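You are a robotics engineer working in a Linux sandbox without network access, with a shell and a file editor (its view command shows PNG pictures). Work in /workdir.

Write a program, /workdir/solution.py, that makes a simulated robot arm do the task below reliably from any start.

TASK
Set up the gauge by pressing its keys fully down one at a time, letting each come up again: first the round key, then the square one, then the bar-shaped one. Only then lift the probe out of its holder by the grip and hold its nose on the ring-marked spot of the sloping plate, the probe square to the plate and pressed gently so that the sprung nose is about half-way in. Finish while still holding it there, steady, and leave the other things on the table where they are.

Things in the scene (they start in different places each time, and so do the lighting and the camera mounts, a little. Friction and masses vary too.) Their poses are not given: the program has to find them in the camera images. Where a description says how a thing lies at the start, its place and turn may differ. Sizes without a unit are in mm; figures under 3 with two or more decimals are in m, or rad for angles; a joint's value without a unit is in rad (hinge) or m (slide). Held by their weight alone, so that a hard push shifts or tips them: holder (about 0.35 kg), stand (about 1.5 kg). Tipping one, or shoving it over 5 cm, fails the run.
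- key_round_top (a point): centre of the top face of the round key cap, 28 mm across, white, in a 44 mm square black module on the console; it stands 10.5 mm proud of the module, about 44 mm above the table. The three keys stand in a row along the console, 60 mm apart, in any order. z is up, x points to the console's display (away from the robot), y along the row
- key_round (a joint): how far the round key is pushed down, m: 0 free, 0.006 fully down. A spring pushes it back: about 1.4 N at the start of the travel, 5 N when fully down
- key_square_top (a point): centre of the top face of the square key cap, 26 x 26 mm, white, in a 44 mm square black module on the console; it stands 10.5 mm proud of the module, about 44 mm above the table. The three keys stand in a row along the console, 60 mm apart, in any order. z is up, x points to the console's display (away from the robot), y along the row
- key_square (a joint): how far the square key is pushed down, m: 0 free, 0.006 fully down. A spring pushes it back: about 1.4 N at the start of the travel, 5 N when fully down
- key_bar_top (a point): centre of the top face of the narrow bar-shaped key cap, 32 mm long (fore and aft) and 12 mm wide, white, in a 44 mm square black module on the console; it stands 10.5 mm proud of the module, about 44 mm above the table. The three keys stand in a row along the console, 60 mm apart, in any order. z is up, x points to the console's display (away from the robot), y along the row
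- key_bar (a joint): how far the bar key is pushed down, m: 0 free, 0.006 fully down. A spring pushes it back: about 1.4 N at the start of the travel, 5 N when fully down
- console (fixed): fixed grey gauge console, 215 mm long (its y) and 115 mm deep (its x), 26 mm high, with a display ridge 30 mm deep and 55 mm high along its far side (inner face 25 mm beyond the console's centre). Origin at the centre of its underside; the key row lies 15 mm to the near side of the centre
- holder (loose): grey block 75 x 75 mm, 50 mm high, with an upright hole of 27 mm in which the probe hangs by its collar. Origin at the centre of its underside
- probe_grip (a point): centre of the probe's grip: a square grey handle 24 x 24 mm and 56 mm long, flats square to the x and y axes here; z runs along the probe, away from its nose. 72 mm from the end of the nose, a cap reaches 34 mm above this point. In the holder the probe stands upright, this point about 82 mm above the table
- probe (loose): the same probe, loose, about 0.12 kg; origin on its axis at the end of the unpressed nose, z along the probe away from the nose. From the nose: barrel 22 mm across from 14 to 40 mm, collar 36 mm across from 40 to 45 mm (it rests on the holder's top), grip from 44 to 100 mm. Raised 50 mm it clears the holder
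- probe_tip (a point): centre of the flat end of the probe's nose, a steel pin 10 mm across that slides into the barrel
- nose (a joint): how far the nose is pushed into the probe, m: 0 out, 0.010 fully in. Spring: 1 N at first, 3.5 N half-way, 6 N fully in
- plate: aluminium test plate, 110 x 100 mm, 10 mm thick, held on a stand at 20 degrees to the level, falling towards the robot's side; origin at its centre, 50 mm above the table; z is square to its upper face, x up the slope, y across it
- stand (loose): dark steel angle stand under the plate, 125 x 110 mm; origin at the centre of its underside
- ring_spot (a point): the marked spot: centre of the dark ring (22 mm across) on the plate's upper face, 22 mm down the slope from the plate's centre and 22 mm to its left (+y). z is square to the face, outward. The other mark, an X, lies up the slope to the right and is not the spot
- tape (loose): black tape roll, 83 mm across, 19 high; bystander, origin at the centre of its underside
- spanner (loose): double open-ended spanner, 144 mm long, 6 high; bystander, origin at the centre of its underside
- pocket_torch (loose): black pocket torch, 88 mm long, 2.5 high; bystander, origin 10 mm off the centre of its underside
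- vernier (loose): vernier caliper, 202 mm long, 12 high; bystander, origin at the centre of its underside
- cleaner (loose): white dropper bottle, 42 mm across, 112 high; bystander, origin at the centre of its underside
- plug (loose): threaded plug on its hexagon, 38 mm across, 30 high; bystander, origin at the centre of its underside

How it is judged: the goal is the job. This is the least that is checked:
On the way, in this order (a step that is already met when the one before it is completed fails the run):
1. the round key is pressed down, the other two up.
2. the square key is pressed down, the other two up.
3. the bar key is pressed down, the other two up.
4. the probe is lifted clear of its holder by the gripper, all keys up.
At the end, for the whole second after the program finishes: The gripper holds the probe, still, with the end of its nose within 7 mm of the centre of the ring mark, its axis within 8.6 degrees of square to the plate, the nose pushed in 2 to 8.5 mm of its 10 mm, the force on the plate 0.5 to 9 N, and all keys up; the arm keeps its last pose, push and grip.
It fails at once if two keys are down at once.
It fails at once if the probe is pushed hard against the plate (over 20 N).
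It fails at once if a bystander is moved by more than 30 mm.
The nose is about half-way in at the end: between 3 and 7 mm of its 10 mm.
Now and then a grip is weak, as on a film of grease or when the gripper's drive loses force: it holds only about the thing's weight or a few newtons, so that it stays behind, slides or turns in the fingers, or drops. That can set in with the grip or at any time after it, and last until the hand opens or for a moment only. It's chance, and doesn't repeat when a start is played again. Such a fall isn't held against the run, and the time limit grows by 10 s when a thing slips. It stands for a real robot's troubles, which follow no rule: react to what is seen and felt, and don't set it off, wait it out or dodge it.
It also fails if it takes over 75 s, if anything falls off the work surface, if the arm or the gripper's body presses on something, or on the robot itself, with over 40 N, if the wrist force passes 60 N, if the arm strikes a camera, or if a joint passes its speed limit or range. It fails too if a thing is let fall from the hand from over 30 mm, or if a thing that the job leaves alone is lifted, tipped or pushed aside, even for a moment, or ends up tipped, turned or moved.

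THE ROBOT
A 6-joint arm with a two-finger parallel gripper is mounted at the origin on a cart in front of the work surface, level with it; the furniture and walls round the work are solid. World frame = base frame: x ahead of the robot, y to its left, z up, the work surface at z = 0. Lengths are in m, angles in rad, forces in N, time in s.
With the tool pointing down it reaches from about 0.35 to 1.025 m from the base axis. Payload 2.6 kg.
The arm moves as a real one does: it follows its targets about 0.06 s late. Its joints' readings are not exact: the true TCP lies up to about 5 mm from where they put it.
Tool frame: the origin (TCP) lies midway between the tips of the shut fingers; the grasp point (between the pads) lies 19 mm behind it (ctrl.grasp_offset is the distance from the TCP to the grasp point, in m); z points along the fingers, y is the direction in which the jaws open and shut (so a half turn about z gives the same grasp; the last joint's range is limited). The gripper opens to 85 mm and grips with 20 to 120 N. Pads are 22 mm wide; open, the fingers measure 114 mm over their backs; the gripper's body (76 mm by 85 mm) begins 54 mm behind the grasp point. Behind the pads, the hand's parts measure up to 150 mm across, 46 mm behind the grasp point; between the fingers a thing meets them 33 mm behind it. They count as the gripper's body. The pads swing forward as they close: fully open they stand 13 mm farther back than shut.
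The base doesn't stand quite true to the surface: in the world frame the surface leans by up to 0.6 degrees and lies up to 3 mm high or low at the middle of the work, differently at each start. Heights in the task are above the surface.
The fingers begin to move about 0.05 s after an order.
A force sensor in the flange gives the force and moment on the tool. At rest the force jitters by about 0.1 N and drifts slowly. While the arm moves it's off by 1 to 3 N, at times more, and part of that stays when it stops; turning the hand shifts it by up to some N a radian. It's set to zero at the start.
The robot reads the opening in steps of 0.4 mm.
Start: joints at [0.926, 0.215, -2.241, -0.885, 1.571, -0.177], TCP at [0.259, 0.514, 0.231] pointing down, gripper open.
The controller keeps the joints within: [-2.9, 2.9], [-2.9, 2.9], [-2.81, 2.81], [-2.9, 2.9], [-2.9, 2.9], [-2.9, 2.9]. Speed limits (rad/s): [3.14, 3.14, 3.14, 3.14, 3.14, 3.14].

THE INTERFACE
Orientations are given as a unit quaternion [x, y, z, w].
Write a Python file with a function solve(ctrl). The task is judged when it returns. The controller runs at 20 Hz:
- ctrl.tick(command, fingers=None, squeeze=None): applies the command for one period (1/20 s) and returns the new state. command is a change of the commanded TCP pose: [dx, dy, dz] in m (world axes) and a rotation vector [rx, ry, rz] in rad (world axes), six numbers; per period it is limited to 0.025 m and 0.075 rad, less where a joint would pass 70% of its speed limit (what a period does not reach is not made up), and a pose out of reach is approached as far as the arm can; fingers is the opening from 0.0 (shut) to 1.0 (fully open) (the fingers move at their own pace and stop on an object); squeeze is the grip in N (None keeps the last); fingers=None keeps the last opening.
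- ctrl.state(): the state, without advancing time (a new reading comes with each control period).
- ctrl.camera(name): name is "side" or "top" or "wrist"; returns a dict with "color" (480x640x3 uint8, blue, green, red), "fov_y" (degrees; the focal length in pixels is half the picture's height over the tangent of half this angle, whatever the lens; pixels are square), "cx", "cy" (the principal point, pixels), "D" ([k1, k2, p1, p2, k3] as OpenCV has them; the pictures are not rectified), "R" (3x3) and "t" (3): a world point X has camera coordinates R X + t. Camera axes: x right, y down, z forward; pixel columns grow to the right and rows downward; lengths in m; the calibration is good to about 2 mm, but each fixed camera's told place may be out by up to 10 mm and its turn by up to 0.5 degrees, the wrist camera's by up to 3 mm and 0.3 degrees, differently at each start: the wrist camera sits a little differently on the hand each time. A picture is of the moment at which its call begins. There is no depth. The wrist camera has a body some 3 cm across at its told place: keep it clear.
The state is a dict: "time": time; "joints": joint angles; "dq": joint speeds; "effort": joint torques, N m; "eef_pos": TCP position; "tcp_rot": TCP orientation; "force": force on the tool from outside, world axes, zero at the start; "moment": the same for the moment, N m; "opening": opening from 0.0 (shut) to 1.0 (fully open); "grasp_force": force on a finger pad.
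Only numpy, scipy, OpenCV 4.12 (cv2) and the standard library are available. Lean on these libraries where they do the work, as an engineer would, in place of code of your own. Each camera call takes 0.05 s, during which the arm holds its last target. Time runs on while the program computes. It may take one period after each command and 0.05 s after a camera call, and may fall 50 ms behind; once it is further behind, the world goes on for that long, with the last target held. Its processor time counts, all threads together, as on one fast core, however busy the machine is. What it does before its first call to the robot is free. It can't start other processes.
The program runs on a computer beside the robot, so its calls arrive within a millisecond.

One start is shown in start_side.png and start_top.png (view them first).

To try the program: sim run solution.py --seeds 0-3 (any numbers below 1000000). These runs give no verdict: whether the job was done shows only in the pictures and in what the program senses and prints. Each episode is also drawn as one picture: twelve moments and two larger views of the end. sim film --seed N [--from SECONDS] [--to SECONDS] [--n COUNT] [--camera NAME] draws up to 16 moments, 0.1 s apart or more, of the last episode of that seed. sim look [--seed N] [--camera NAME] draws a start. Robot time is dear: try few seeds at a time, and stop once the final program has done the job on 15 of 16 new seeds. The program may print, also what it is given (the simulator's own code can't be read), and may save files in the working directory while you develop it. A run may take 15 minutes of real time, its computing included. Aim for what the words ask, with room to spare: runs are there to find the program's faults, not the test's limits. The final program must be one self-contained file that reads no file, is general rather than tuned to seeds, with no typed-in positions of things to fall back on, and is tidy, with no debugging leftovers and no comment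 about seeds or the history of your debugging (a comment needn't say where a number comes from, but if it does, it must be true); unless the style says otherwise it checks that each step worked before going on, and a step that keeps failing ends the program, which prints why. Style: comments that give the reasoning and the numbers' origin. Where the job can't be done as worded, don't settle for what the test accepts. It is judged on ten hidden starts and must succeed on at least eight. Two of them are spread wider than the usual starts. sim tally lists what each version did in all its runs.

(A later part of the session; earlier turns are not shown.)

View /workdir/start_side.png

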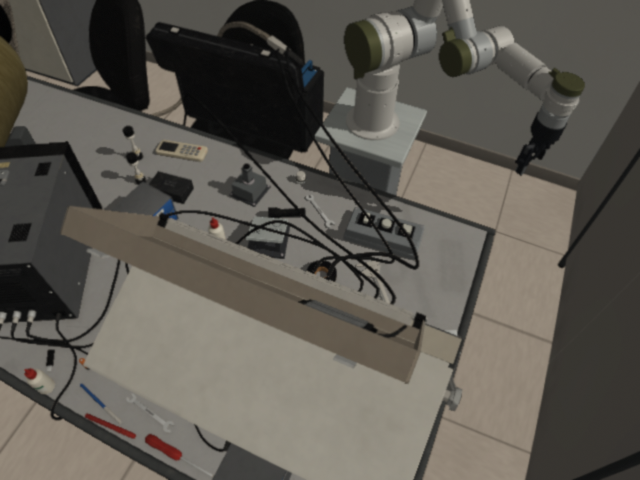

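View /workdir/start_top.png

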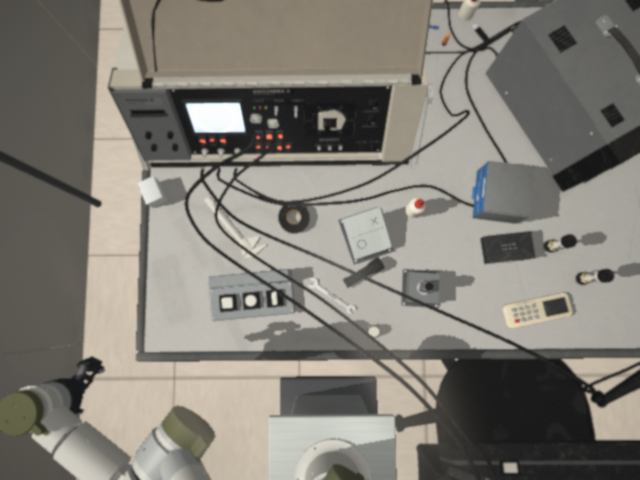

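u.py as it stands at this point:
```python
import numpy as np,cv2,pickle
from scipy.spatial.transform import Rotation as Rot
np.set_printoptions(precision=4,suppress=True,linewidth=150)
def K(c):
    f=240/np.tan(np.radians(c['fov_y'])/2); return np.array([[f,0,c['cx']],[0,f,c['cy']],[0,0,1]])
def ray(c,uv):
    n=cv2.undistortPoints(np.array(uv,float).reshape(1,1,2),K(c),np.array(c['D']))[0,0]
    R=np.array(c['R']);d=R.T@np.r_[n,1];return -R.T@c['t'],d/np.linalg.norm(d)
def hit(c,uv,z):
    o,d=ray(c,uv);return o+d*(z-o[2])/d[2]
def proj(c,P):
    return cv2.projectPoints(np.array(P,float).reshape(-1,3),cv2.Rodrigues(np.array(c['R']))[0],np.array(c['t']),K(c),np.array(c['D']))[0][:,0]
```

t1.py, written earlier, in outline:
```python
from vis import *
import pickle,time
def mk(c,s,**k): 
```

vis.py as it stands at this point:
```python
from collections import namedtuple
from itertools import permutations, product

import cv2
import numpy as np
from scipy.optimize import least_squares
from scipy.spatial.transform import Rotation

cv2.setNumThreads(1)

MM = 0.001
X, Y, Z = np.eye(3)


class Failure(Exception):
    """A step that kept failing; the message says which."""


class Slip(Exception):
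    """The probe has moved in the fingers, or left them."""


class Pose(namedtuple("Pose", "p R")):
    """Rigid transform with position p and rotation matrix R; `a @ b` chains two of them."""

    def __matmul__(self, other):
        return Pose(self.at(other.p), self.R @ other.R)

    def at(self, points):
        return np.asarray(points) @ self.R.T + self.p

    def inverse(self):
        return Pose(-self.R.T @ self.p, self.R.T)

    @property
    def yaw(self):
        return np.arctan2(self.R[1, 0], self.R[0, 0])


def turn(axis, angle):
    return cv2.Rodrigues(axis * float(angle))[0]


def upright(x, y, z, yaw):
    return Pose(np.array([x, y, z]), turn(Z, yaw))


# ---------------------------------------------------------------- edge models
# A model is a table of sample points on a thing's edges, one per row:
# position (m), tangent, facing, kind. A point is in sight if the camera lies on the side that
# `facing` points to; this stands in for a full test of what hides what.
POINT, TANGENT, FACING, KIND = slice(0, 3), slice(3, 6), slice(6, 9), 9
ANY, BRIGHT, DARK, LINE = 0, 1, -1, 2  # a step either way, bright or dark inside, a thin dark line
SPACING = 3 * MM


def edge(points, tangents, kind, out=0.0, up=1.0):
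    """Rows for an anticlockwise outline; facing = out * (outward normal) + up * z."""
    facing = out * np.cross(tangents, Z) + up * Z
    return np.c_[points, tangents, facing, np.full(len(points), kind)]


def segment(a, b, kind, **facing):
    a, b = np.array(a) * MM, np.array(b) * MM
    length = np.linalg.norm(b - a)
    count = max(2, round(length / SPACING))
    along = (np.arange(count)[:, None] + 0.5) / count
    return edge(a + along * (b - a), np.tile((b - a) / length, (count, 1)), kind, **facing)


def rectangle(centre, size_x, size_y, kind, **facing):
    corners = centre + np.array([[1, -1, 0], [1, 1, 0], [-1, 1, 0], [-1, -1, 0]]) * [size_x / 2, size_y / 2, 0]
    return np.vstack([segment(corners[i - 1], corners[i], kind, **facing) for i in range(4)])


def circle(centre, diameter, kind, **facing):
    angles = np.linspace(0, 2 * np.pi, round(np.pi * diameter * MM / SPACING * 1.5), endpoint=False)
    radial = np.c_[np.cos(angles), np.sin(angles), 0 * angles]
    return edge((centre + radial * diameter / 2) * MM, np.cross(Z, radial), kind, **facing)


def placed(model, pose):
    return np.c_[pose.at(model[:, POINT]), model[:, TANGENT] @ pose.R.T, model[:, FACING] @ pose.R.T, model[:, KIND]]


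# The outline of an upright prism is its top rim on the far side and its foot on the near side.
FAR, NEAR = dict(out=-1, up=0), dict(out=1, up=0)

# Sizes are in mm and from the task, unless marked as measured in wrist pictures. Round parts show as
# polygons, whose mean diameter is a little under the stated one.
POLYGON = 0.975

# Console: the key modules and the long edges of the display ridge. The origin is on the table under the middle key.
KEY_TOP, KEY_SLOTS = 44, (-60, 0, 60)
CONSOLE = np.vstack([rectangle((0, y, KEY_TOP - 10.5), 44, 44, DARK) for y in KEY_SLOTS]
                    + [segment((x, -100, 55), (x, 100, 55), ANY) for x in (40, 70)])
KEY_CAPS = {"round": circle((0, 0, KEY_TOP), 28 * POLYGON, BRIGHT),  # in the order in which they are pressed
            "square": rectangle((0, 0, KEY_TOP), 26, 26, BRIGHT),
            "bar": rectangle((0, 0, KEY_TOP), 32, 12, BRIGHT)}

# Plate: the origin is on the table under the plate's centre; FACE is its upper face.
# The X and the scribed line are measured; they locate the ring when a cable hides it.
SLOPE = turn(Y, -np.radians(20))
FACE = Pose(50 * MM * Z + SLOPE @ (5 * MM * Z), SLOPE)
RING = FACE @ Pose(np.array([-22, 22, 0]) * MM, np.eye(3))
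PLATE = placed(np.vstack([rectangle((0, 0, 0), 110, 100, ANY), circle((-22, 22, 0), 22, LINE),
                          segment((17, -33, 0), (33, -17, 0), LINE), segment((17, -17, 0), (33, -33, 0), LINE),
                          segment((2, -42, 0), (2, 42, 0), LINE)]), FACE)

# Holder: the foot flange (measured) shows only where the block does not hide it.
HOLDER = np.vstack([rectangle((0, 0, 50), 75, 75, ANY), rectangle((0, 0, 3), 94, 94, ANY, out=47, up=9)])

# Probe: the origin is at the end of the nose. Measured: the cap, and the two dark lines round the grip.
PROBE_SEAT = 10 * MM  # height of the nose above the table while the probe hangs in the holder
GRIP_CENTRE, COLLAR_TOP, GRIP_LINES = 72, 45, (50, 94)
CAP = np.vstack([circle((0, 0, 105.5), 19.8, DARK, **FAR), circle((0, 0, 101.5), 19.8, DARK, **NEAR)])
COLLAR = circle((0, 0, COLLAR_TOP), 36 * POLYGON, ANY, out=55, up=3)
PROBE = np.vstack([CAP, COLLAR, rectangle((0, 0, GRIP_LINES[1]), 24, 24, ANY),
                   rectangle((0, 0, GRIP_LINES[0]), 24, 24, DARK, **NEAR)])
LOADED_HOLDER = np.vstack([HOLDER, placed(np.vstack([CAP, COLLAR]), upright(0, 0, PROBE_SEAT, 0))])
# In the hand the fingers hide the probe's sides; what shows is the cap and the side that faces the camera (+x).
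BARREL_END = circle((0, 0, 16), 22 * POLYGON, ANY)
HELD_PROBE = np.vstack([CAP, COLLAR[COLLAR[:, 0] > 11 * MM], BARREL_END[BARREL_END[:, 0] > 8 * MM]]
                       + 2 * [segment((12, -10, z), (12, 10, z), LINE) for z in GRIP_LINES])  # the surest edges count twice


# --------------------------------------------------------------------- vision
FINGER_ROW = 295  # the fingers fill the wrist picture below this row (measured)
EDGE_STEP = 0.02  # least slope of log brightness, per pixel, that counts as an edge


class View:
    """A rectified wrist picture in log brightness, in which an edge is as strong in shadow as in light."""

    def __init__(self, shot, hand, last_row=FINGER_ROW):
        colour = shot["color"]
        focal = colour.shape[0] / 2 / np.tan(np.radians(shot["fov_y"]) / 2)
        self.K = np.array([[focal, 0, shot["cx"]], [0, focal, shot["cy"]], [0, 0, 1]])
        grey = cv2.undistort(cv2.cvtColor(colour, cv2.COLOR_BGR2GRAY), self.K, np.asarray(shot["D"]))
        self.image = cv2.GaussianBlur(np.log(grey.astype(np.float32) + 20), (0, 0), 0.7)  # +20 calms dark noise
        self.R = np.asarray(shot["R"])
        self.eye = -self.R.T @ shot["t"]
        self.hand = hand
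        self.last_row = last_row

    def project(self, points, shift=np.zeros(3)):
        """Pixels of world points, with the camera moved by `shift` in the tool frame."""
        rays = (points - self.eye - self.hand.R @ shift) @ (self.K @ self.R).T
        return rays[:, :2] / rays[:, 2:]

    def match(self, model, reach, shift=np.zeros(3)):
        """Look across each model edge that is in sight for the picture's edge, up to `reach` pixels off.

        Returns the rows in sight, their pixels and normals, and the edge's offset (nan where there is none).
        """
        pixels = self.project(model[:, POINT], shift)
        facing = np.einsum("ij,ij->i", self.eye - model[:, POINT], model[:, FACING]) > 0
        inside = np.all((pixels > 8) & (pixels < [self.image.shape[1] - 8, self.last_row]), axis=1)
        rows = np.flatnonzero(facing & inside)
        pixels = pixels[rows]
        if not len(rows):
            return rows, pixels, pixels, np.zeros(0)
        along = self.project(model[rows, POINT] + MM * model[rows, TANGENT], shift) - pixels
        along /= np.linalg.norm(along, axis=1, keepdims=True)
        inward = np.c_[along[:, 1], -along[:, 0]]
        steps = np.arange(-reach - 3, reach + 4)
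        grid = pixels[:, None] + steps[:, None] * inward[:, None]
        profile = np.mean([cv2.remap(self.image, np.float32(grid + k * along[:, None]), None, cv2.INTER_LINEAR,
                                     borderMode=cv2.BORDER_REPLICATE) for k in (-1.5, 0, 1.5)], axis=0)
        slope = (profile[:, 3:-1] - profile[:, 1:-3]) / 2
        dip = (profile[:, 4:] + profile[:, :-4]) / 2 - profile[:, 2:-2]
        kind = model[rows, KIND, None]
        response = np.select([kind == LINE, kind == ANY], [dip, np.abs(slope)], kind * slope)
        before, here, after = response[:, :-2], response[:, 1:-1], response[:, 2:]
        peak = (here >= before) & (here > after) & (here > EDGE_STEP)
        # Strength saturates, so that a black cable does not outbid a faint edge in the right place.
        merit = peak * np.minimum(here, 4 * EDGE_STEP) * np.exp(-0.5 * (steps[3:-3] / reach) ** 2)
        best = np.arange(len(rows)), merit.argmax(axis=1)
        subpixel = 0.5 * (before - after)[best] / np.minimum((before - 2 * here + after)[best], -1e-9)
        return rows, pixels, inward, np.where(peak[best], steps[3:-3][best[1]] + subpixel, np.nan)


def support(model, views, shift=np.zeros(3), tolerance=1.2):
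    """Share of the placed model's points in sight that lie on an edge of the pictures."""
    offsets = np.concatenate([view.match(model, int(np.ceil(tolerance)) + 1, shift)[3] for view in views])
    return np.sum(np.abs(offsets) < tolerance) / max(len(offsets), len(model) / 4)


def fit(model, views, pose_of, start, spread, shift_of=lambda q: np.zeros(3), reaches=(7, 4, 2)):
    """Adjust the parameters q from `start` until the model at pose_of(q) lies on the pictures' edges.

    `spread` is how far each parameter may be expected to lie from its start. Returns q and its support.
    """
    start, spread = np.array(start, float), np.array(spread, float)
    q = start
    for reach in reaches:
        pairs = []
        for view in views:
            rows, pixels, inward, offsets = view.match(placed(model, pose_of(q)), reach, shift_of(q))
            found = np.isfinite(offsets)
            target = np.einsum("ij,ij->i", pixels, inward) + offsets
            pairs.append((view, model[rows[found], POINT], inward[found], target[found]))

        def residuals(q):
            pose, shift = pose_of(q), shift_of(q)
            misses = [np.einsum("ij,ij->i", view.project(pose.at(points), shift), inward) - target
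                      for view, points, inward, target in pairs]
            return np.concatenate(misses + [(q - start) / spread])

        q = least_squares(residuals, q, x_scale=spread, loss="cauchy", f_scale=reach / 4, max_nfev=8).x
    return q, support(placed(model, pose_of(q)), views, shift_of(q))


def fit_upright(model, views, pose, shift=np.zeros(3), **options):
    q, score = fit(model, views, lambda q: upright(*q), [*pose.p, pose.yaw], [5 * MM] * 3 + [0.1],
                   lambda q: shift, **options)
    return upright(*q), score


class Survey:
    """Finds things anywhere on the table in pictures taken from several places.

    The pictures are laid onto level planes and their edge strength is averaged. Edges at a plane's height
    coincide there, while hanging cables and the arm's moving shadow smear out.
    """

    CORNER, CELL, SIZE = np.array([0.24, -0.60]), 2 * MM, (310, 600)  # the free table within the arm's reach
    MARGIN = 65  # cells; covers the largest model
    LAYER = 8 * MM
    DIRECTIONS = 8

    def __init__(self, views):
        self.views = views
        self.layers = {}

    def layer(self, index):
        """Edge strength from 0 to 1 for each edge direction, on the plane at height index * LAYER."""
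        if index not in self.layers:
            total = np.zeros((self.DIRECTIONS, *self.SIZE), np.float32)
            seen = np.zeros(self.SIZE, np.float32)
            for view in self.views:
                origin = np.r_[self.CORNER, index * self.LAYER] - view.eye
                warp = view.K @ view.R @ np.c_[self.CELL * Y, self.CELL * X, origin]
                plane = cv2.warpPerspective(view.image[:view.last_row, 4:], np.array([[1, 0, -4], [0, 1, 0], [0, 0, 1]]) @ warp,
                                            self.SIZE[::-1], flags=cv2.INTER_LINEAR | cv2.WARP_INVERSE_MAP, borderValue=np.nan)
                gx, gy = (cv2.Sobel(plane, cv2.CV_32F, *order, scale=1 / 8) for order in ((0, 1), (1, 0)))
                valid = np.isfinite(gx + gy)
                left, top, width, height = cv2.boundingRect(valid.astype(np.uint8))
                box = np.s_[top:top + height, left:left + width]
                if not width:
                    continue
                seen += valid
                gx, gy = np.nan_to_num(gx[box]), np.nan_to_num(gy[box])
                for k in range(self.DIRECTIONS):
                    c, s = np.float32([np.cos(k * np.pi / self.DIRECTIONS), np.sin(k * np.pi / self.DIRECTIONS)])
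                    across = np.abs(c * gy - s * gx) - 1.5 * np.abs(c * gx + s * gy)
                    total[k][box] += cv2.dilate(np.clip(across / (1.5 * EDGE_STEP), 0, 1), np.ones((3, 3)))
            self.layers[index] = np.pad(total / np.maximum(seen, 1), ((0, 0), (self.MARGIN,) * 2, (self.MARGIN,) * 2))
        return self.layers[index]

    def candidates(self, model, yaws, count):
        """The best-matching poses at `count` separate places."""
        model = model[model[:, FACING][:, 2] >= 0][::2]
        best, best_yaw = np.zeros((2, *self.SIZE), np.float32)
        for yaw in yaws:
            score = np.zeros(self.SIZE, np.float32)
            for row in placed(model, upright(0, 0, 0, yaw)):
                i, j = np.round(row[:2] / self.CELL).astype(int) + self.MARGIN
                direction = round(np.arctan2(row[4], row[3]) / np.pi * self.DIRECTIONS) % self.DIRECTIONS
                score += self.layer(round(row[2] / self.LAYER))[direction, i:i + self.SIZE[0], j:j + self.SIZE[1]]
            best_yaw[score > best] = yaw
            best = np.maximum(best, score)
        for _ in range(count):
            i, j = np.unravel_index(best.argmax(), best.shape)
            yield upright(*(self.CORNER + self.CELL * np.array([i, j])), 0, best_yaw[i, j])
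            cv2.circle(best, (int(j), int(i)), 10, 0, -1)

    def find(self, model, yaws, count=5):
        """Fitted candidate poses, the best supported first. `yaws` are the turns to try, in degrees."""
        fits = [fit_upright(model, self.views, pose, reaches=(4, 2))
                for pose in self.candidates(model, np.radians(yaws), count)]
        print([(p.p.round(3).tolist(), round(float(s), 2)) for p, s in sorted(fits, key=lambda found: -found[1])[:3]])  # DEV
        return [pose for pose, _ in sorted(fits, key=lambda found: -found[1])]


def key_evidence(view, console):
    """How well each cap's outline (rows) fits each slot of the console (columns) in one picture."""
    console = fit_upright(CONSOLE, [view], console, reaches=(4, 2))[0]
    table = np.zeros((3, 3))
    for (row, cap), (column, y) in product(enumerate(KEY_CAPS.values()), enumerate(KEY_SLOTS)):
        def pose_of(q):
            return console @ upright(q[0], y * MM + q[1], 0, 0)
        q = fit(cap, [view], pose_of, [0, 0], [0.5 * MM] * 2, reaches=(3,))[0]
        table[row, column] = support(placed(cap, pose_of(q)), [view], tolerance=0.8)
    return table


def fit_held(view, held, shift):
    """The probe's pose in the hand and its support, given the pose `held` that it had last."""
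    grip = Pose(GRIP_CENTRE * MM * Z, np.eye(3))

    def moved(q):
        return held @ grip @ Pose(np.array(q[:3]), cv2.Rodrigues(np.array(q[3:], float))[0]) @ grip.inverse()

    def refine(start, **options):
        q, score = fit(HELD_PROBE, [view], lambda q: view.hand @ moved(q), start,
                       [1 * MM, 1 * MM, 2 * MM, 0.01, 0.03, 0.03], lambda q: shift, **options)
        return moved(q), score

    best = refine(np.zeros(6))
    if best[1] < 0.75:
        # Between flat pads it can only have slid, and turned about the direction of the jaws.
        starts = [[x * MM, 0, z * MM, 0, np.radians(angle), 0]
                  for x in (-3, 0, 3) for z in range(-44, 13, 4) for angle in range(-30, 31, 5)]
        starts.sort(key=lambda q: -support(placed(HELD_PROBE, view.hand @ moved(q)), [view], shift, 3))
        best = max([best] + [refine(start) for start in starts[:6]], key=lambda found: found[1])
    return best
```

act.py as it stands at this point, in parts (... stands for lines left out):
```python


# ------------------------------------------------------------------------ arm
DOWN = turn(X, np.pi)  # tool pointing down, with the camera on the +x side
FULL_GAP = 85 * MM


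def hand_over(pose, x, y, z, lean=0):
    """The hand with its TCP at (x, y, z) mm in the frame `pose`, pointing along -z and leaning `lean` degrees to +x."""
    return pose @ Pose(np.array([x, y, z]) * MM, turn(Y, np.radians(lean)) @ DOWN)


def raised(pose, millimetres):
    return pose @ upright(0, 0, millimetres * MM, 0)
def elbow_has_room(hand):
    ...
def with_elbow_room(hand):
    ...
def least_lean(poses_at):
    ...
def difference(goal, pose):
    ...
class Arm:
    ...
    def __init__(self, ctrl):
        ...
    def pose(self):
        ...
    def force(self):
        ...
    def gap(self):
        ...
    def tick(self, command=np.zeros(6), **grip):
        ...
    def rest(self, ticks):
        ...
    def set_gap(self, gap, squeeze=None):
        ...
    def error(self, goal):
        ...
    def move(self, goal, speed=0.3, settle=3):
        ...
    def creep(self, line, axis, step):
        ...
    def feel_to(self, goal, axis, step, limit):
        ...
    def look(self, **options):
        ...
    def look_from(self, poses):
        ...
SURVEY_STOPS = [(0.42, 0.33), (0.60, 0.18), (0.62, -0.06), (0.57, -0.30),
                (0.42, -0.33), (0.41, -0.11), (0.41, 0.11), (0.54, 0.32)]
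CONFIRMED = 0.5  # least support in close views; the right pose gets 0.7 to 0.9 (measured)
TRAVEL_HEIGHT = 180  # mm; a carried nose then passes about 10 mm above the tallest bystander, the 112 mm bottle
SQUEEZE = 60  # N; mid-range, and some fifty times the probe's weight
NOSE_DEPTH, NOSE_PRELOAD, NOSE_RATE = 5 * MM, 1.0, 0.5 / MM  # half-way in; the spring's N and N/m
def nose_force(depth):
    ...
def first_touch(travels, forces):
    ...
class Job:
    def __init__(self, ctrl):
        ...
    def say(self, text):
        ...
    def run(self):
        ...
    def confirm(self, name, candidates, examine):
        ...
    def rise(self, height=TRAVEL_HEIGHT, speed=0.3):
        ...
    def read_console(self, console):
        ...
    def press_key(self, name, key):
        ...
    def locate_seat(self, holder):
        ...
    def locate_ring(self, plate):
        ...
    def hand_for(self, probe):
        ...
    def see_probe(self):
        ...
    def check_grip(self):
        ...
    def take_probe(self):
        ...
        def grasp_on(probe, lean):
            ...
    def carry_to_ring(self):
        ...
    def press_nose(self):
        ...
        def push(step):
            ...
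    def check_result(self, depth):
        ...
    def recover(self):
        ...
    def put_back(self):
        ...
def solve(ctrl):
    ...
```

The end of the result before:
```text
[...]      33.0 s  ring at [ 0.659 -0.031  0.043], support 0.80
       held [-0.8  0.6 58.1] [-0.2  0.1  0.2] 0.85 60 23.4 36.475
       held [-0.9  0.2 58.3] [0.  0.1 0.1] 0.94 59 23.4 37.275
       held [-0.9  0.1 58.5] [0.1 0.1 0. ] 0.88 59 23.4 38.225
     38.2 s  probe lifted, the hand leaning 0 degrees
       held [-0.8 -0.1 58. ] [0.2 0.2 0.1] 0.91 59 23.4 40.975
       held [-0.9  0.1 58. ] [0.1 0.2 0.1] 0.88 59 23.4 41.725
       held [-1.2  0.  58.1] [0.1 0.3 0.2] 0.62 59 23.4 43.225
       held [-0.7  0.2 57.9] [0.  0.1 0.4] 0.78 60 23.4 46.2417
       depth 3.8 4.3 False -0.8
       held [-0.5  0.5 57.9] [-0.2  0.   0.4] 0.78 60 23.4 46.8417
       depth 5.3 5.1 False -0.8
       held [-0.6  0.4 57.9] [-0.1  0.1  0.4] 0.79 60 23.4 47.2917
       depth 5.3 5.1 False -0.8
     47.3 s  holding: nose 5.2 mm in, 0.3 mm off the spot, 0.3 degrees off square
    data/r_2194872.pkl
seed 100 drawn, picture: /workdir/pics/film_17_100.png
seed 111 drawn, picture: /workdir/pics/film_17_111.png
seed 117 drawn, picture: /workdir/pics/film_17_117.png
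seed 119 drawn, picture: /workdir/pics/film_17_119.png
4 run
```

```bash
cd /workdir; python3 -c "
from u import *
import glob
for f in sorted(glob.glob('data/r_*.pkl')):
  L=[s for c,k,s in pickle.load(open(f,'rb'))['log']];g=np.array([s['grasp_force'] for s in L]);i=np.argmax(g>55);print(f,g[i+2:].min().round(1),end='; ')
"; cat > inj.py <<'E'

class _Inj(_Rec):
    t0=None; done=False; n=0
    def tick(s, cmd, **k):
        if k.get('squeeze')==SQUEEZE and s.t0 is None: s.t0=0
        fake=False
        if s.t0 is not None and not s.done:
            s.t0+=1
            if MODE=='stay':
                if (k.get('fingers') or 0)>0.3: s.done=True
                else: k['fingers']=25.3/85; fake=True
            elif s.t0>=WHEN:
                s.n+=1
                if s.n<=TICKS: k['fingers']=OPEN/85
                else: k['fingers']=0; s.done=True
        st=dict(_Rec.tick(s,cmd,**k))
        if fake: st['grasp_force']=60
        return st
_Rec0=_Rec
def solve(ctrl):
    r=_Inj(ctrl)
    try: _solve(r)
    finally:
        name='data/i_%d.pkl'%(_t.time()*10%1e7); _pk.dump({'w':r.w,'log':r.log},open(name,'wb')); print(name)
E
cat > inj.sh <<'E'
# name seed mode when ticks open
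(cat vis.py act.py rec.py; echo "MODE='$3';WHEN=$4;TICKS=$5;OPEN=$6"; cat inj.py) > inj_$1.py; sim run inj_$1.py --seeds $2 | grep -v '^    \[\|key pressed' > inj_$1.txt
E
sh inj.sh a 20 stay 0 0 0; sh inj.sh b 21 open 70 1 24.6; sh inj.sh c 22 open 185 2 24.6; sh inj.sh d 23 open 70 8 30; cat inj_?.txt
```

```text
data/r_2186682.pkl 60.4; data/r_2186694.pkl 59.7; data/r_2186709.pkl 59.0; data/r_2191304.pkl 59.9; data/r_2191332.pkl 58.7; data/r_2191348.pkl 60.1; data/r_2191374.pkl 59.3; data/r_2192211.pkl 59.7; data/r_2192231.pkl 59.7; data/r_2194850.pkl 59.5; data/r_2194872.pkl 59.3; data/r_2194893.pkl 59.0; data/r_2195042.pkl 59.2; seed 20: ran (53.73 s, 2.12 s of it while the program computed)
  peaks (forces smoothed over 0.04 s; joint_speed as a share of its limit): {'wrist_N': 14.13, 'joint_speed': 0.54}
  printed:
     13.7 s  console at [ 0.421  0.317 -0.009], support 0.69, key order leads by 2.8
     30.0 s  probe at [ 0.454 -0.339  0.009], support 0.92 and 0.81, camera off by [-1.   1.7] mm
     34.1 s  ring at [0.553 0.001 0.043], support 0.85
       held [-0.1  0.9 56.9] [-0.  0. -0.] 0.77 60 25.2 37.7333
       held [-1.6 -0.3 82.8] [0.1 0.2 0. ] 0.88 60 25.2 38.5333
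     38.5 s  slip: the nose has moved 26 mm in the hand
       held [-1.6 -0.5 82.9] [0.2 0.2 0. ] 0.88 60 25.2 38.5333
       held [-1.5 -0.6 83. ] [ 0.3  0.1 -0.1] 0.88 60 25.2 39.075
     39.5 s  probe put back
       held [ 1.   0.1 57.2] [ 0.2  0.  -0.1] 0.81 61 23.4 41.625
       held [ 1.2  0.2 57.3] [ 0.1 -0.1 -0.2] 0.95 60 23.4 42.425
       held [ 1.3  0.1 56.8] [ 0.1 -0.  -0.3] 0.95 60 23.4 43.375
     43.4 s  probe lifted, the hand leaning 0 degrees
       held [ 1.3  0.  56.8] [ 0.2  0.  -0.2] 0.94 60 23.4 46.325
       held [ 1.1 -0.6 57. ] [ 0.5  0.  -0.3] 0.95 60 23.4 47.125
       held [ 1.1 -0.5 57. ] [ 0.5  0.1 -0.3] 0.95 60 23.4 48.575
       held [ 1.2 -0.5 56.9] [ 0.4  0.  -0.3] 0.98 61 23.4 51.225
       depth 3.6 3.5 False -0.8
       held [ 1.2 -0.4 56.9] [ 0.4  0.  -0.2] 0.98 61 23.4 51.925
       depth 5.2 4.9 False -0.8
       held [ 1.2 -0.4 56.8] [ 0.4  0.  -0.3] 0.98 61 23.4 52.375
       depth 5.4 4.9 False -0.8
     52.4 s  holding: nose 5.1 mm in, 0.3 mm off the spot, 0.1 degrees off square
    data/i_2196461.pkl
seed 20 drawn, picture: /workdir/pics/film_18_20.png
1 run
seed 21: ran (62.63 s, 2.73 s of it while the program computed)
  peaks (forces smoothed over 0.04 s; joint_speed as a share of its limit): {'wrist_N': 15.16, 'joint_speed': 0.6}
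  printed:
     14.4 s  console at [ 0.417  0.327 -0.004], support 0.89, key order leads by 3.6
     30.6 s  probe at [ 0.555 -0.242  0.011], support 0.85 and 0.75, camera off by [-2.3  0.9] mm
     34.1 s  ring at [0.522 0.034 0.044], support 0.83
       held [-1.4 -0.7 58.8] [-0.   0.6  0.2] 0.9 60 23.4 37.6083
       held [-1.3 -0.6 58.9] [-0.   0.5  0.3] 0.98 59 23.4 38.4083
       held [-1.4 -0.7 58.9] [0.  0.6 0.3] 0.99 59 23.4 39.3583
     39.4 s  probe lifted, the hand leaning 0 degrees
       held [-3.7 -0.5 70.1] [-0.1  0.9 -0.1] 0.94 61 23.1 42.0583
     42.1 s  slip: the nose has moved 11 mm in the hand
       held [-5.2 -1.1 70.7] [-0.1  1.1  0.1] 0.93 61 23.1 42.0583
       held [-3.5 -0.6 70. ] [-0.   0.9 -0. ] 0.96 61 23.1 45.0833
       held [-3.3 -0.7 70. ] [-0.   0.7 -0. ] 0.96 61 23.1 46.0833
       held [-3.5 -0.6 69.9] [-0.   0.9  0.1] 0.89 61 23.1 48.1833
     48.6 s  probe put back
       held [ 0.  -0.7 58.7] [0.  0.6 0. ] 0.9 61 23.1 50.8333
       held [ 0.1 -0.7 58.7] [0.  0.6 0. ] 0.99 60 23.1 51.6333
       held [ 0.1 -0.6 58.7] [-0.   0.6  0. ] 0.99 60 23.1 52.5833
     52.6 s  probe lifted, the hand leaning 0 degrees
       held [-0.1 -0.5 58.7] [-0.1  0.7 -0.1] 0.96 60 23.1 55.2833
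       held [-0.1 -0.6 58.8] [-0.   0.6 -0.3] 0.98 60 23.1 56.0333
       held [-0.1 -0.6 58.8] [-0.1  0.6 -0.2] 0.98 60 23.1 57.4833
       held [-0.1 -0.7 58.8] [-0.   0.6 -0.3] 0.96 60 23.1 60.0333
       depth 3.2 3.0 False -1.0
       held [-0.1 -0.7 58.8] [ 0.   0.6 -0.2] 0.98 61 23.1 60.8333
       depth 4.5 4.8 False -1.0
       held [-0.1 -0.7 58.8] [ 0.   0.6 -0.1] 0.96 61 23.1 61.2833
       depth 4.4 4.8 False -1.0
     61.3 s  holding: nose 4.6 mm in, 0.3 mm off the spot, 0.1 degrees off square
    data/i_2197812.pkl
seed 21 drawn, picture: /workdir/pics/film_19_21.png
1 run
seed 22: ran (64.22 s, 5.77 s of it while the program computed)
  peaks (forces smoothed over 0.04 s; joint_speed as a share of its limit): {'wrist_N': 19.73, 'joint_speed': 0.57}
  printed:
     13.1 s  console at [ 0.406  0.254 -0.008], support 0.96, key order leads by 2.7
     29.2 s  probe at [ 0.47  -0.327  0.007], support 0.91 and 0.81, camera off by [-0.6  1. ] mm
     33.1 s  ring at [ 0.552 -0.03   0.039], support 0.87
       held [-1.2 -0.1 59. ] [0.  0.3 0. ] 0.9 60 23.4 36.5417
       held [-1.  -0.1 59.1] [0.  0.2 0.1] 0.99 60 23.4 37.3417
       held [-0.9 -0.3 58.6] [0.1 0.3 0.1] 1.0 60 23.4 38.2917
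     38.3 s  probe lifted, the hand leaning 0 degrees
       held [-1.  -0.2 58.5] [0.1 0.4 0. ] 0.99 60 23.4 41.0917
       held [-1.1 -0.4 58.5] [0.1 0.4 0.3] 0.99 60 23.4 41.8917
       held [-0.9 -0.4 58. ] [ 0.2  0.5 -0.2] 0.95 60 23.4 43.3417
       held [-30.7  -0.8  50.5] [ 0.3 25.3 -1.1] 0.56 0 24.5 45.7417
       depth 2.1 3.1 True -2.7
       held [-34.2  -3.3  46.1] [ 1.8 28.3 -0.5] 0.6 59 22.7 47.0667
       depth 5.0 6.8 True -2.7
       held [-34.8  -3.2  46.9] [ 1.9 28.4  0. ] 0.59 59 22.7 47.7917
       depth 5.1 6.8 True -2.7
       held [-34.3  -3.5  46.1] [ 2.1 28.4  0. ] 0.57 59 22.7 48.3833
       depth 5.2 6.8 True -2.7
     48.4 s  slip: the nose is 34 mm off the spot and leans 28 degrees
       held [-34.3  -3.5  46. ] [ 2.  28.4 -0. ] 0.6 59 22.7 48.3833
       held [-33.8  -2.1  45.2] [ 0.5 28.4  0.5] 0.61 59 22.7 52.7083
       held [-29.   -0.8  36.3] [-1.3 28.3  0.7] 0.58 59 22.7 53.9833
       held [-24.8  -0.8  28.4] [-1.3 28.4  0.8] 0.57 59 22.7 54.6333
       held [-24.6  -0.7  28.3] [-1.4 28.3  0.8] 0.55 59 22.7 55.2917
       held [-24.4  -0.6  28.1] [-1.5 28.3  0.8] 0.55 60 22.7 55.85
       held [-24.4  -0.5  28.1] [-1.5 28.3  0.7] 0.55 59 22.7 56.4333
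       held [-28.9  -0.5  36.3] [-1.4 28.4  0.9] 0.6 59 22.7 57.1333
       held [-29.2  -0.5  36.8] [-1.4 28.3  1.1] 0.57 59 22.7 57.9
       held [-24.5  -0.6  28.1] [-1.5 28.4  1. ] 0.55 59 22.7 58.7917
       held [-23.8  -0.6  26.8] [-1.5 28.4  0.8] 0.59 59 22.7 59.5167
       held [-28.3  -0.6  35.3] [-1.5 28.3  0.8] 0.58 59 22.7 60.25
       held [-24.8  -0.4  28.5] [-1.8 28.4  1. ] 0.55 59 22.7 61.0
       held [-24.6  -0.6  28.2] [-1.5 28.4  0.9] 0.61 59 22.7 61.8417
       held [-24.6  -0.6  28.3] [-1.4 28.4  1. ] 0.58 59 22.7 62.55
     62.5 s  giving up: the probe would not go back into its holder
    data/i_2199590.pkl
seed 22 drawn, picture: /workdir/pics/film_20_22.png
1 run
seed 23: ran (45.98 s, 1.03 s of it while the program computed)
  peaks (forces smoothed over 0.04 s; joint_speed as a share of its limit): {'wrist_N': 13.95, 'joint_speed': 0.55}
  printed:
     12.7 s  console at [ 0.488  0.252 -0.003], support 0.68, key order leads by 2.5
     29.2 s  probe at [ 0.559 -0.215  0.012], support 0.92 and 0.83, camera off by [-0.3  0.9] mm
     32.8 s  ring at [ 0.573 -0.041  0.047], support 0.82
       held [-0.4 -0.5 57.4] [ 0.1  0.2 -0.1] 0.88 60 23.4 36.2333
       held [-0.2 -0.6 57.4] [ 0.1  0.1 -0.1] 0.95 60 23.4 37.0333
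       held [-0.3 -0.8 57.5] [ 0.2  0.1 -0.1] 0.96 60 23.4 37.9833
     38.0 s  probe lifted, the hand leaning 0 degrees
     40.0 s  slip: the fingers are empty
     44.6 s  probe at [ 0.56  -0.216  0.007], support 0.69 and 0.09, camera off by [-0.3  0.9] mm
     44.6 s  giving up: the probe has been dropped
    data/i_2200607.pkl
seed 23 drawn, picture: /workdir/pics/film_21_23.png
1 run
```

```bash
cd /workdir; python3 -c "
from u import *
D=pickle.load(open('data/i_2199590.pkl','rb'));W=D['w'][-15:]
g=lambda im:(255*(im/255.)**0.7).astype('u1')
a=[g(cv2.resize(W[i][0]['color'][200:480,230:470],None,fx=2,fy=2)) for i in (0,1,4,5,6,7,10,14)]
cv2.imwrite('m0.png',np.vstack([np.hstack(a[:4]),np.hstack(a[4:])]))
D=pickle.load(open('data/i_2200607.pkl','rb'));cv2.imwrite('m1.png',np.hstack([w[0]['color'] for w in D['w'][-3:]]))
"
```

View /workdir/m0.png

View /workdir/m1.png

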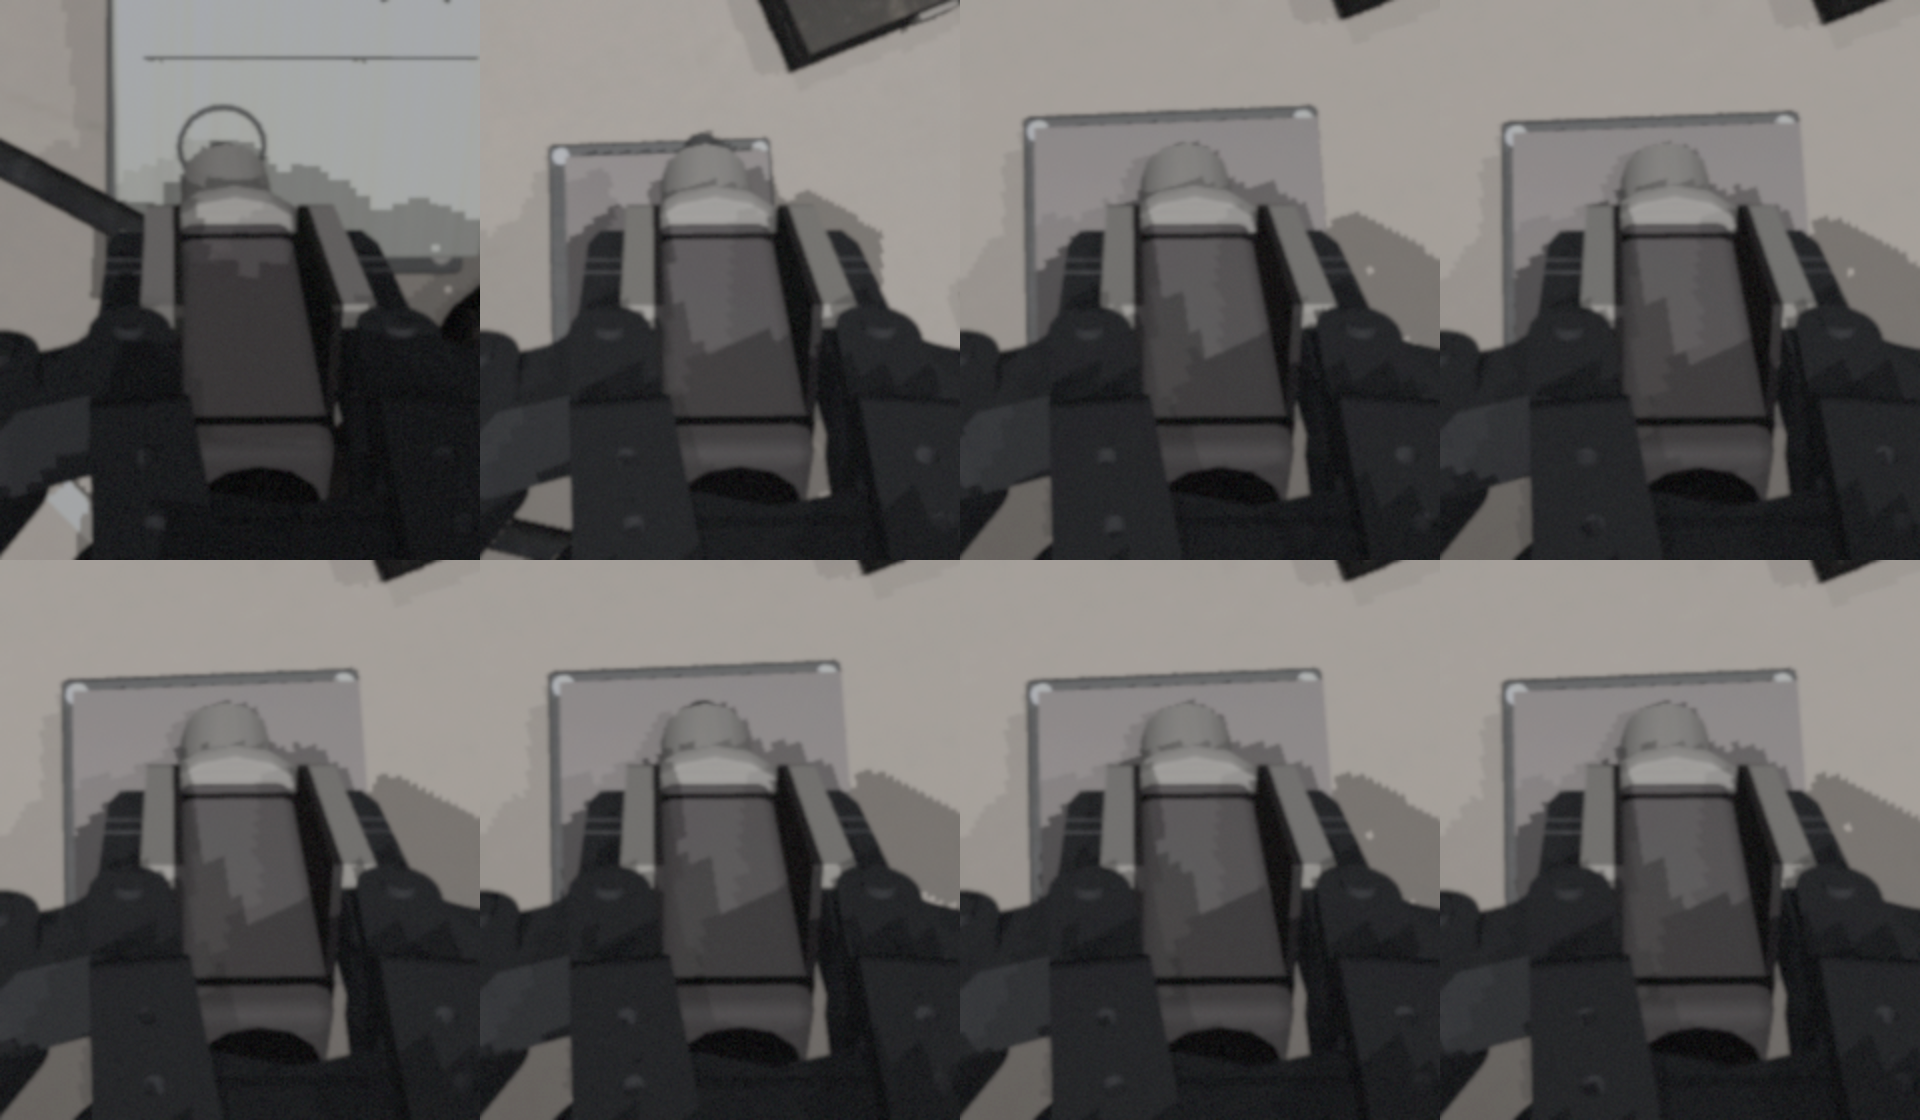

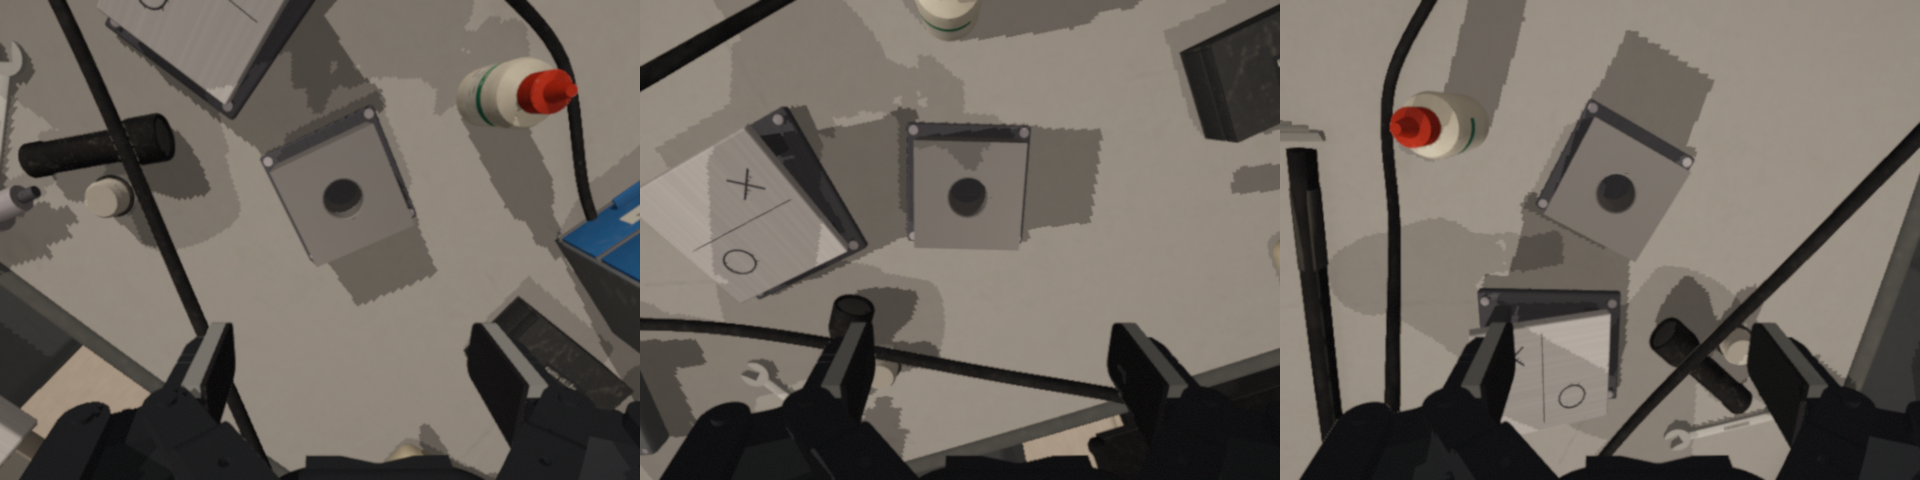

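```bash
cd /workdir; python3 - <<'E'
s=open('vis.py').read()
a=s.index("# In the hand the fingers hide"); b=s.index("# --------------------------------------------------------------------- vision")
s=s[:a]+'''# In the hand the fingers hide the probe's sides; what shows is the cap and the side that faces the camera (+x).
BARREL_END = circle((0, 0, 16), 22 * POLYGON, ANY)
HELD_PROBE = np.vstack([CAP, COLLAR[COLLAR[:, 0] > 11 * MM], BARREL_END[BARREL_END[:, 0] > 8 * MM]]
                       + [segment((12, y, GRIP_LINES[0] + 4), (12, y, GRIP_LINES[1] - 4), ANY) for y in (-11.5, 11.5)]
                       + 2 * [segment((12, -10, z), (12, 10, z), LINE) for z in GRIP_LINES])  # the surest edges count twice


'''+s[b:]
a=s.index("def fit_held")
s=s[:a]+'''def slipped_poses(view, held, shift):
    """Poses in the hand that a slipped probe may have: for each turn, the place that best fits the grip's dark lines.

    Between flat pads it can only slide in their plane and turn about the direction of the jaws.
    """
    darkness = cv2.morphologyEx(view.image, cv2.MORPH_BLACKHAT, np.ones((9, 1)))
    lines = np.array([[12, y, z] for z in GRIP_LINES for y in (-7, 0, 7)]) * MM
    places = np.mgrid[-15:15:0.7, 0:1, 50:125:0.7].reshape(3, -1).T * MM  # of the pads' middle, in the probe's frame
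    pads = np.array([0, held.at(GRIP_CENTRE * MM * Z)[1], -PAD_DEPTH * MM])
    for lean in range(-30, 61, 3):
        rotation = DOWN @ turn(Y, -np.radians(lean))
        points = (view.hand @ Pose(pads, rotation)).at((lines - places[:, None]).reshape(-1, 3))
        pixels = np.float32(view.project(points, shift)).reshape(len(places), -1, 2)
        best = cv2.remap(darkness, pixels, None, cv2.INTER_LINEAR).min(axis=1).argmax()
        yield Pose(pads - rotation @ places[best], rotation)


def fit_held(view, held, shift):
    """The probe's pose in the hand, given the pose `held` that it had last; None if it cannot be made out."""
    grip = Pose(GRIP_CENTRE * MM * Z, np.eye(3))

    def refine(start):
        def moved(q):
            return start @ grip @ Pose(q[:3], turn(q[3:], 1)) @ grip.inverse()
        q, score = fit(HELD_PROBE, [view], lambda q: view.hand @ moved(q), np.zeros(6),
                       [1 * MM, 1 * MM, 2 * MM, 0.01, 0.03, 0.03], lambda q: shift)
        return moved(q), score

    pose, score = refine(held)
    if score < 0.75:
        starts = sorted(slipped_poses(view, held, shift),
                        key=lambda start: -support(placed(HELD_PROBE, view.hand @ start), [view], shift, 2.5))
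        other, other_score = max(map(refine, starts[:5]), key=lambda found: found[1])
        if other_score > score + 0.1:
            pose, score = other, other_score
    fit_held.score = score  # DEV
    return pose if score > 0.6 else None
'''
s=s.replace('''def upright(x''','''DOWN = turn(X, np.pi)  # tool pointing down, with the camera on the +x side
PAD_DEPTH = 19  # mm from the TCP back to the middle of the pads


def upright(x''')
open('vis.py','w').write(s)
E
cat > t6.py <<'E'
from t1 import *
import glob,sys
D=pickle.load(open('data/i_2199590.pkl','rb'));sh=np.array([-.0006,.001,0]);ims=[]
W=D['w'][-21:]
held=Pose(np.array([-.001,0,.0585]),DOWN)
for i,w in enumerate(W):
    v=mk(*w,last_row=445);t=time.process_time();h=fit_held(v,held,sh)
    print(i,None if h is None else ((h.p*1e3).round(1),np.degrees(Rotation.from_matrix(DOWN@h.R).as_rotvec()).round(1)),round(fit_held.score,2),round(time.process_time()-t,2))
    if h is not None: held=h
    if i in (2,3,4,6,7,10,14,20): ims.append(draw(v,[placed(HELD_PROBE,v.hand@held)],sh)[400:,460:940])
cv2.imwrite('m0.png',np.vstack([np.hstack(ims[:4]),np.hstack(ims[4:])]))
E
python3 t6.py
```

View /workdir/m0.png

```text
0 (array([-1.1, -0.6, 58.6]), array([0.2, 0.4, 0.8])) 0.92 0.03
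1 (array([-1. , -0.7, 58.4]), array([0.2, 0.4, 0.4])) 0.9 0.03
2 (array([-1.4, -0.3, 56. ]), array([ 0.1, -9.2,  0.9])) 0.81 0.32
3 (array([-1.5,  0.2, 59.6]), array([  0.1, -14.1,   0.5])) 0.93 0.3
4 (array([-1.5,  0.1, 59.8]), array([  0.2, -14.2,   0.4])) 0.94 0.03
5 (array([-1.4, -0. , 59.9]), array([  0.2, -14.3,   0.6])) 0.94 0.03
6 (array([-1.4, -0.1, 59.9]), array([  0.3, -14.3,   0.5])) 0.95 0.03
7 (array([-2.2,  0.1, 59.9]), array([  0.2, -13.8,   0.6])) 0.92 0.03
8 (array([-2.1,  0.4, 59.7]), array([ -0. , -13.8,   1.1])) 0.9 0.03
9 (array([-2.1,  0.4, 59.7]), array([ -0.1, -13.7,   1.1])) 0.92 0.03
10 (array([-1.4,  0.2, 59.7]), array([  0.1, -14.3,   0.6])) 0.95 0.03
11 (array([-1.1,  0.2, 59.5]), array([  0.1, -14.5,   0.7])) 0.96 0.03
12 (array([-0.9,  0.1, 59.6]), array([  0.1, -14.6,   0.7])) 0.96 0.03
13 (array([-0.9,  0.1, 59.8]), array([  0.2, -14.7,   0.6])) 0.94 0.03
14 (array([-2.2,  0.2, 59.7]), array([  0.1, -13.7,   0.9])) 0.9 0.03
15 (array([-0.9,  0.2, 59.6]), array([  0.1, -14.7,   0.8])) 0.96 0.04
16 (array([-1.2,  0.2, 59.7]), array([  0. , -14.4,   0.9])) 0.92 0.03
17 (array([-1. ,  0.1, 59.7]), array([  0.1, -14.5,   0.8])) 0.94 0.03
18 (array([-2.1,  0.4, 59.7]), array([ -0.1, -13.8,   1.1])) 0.9 0.03
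19 (array([-1.1,  0.3, 59.6]), array([ -0. , -14.4,   0.9])) 0.96 0.03
20 (array([-1. ,  0.2, 59.6]), array([  0.1, -14.5,   0.7])) 0.95 0.03
```

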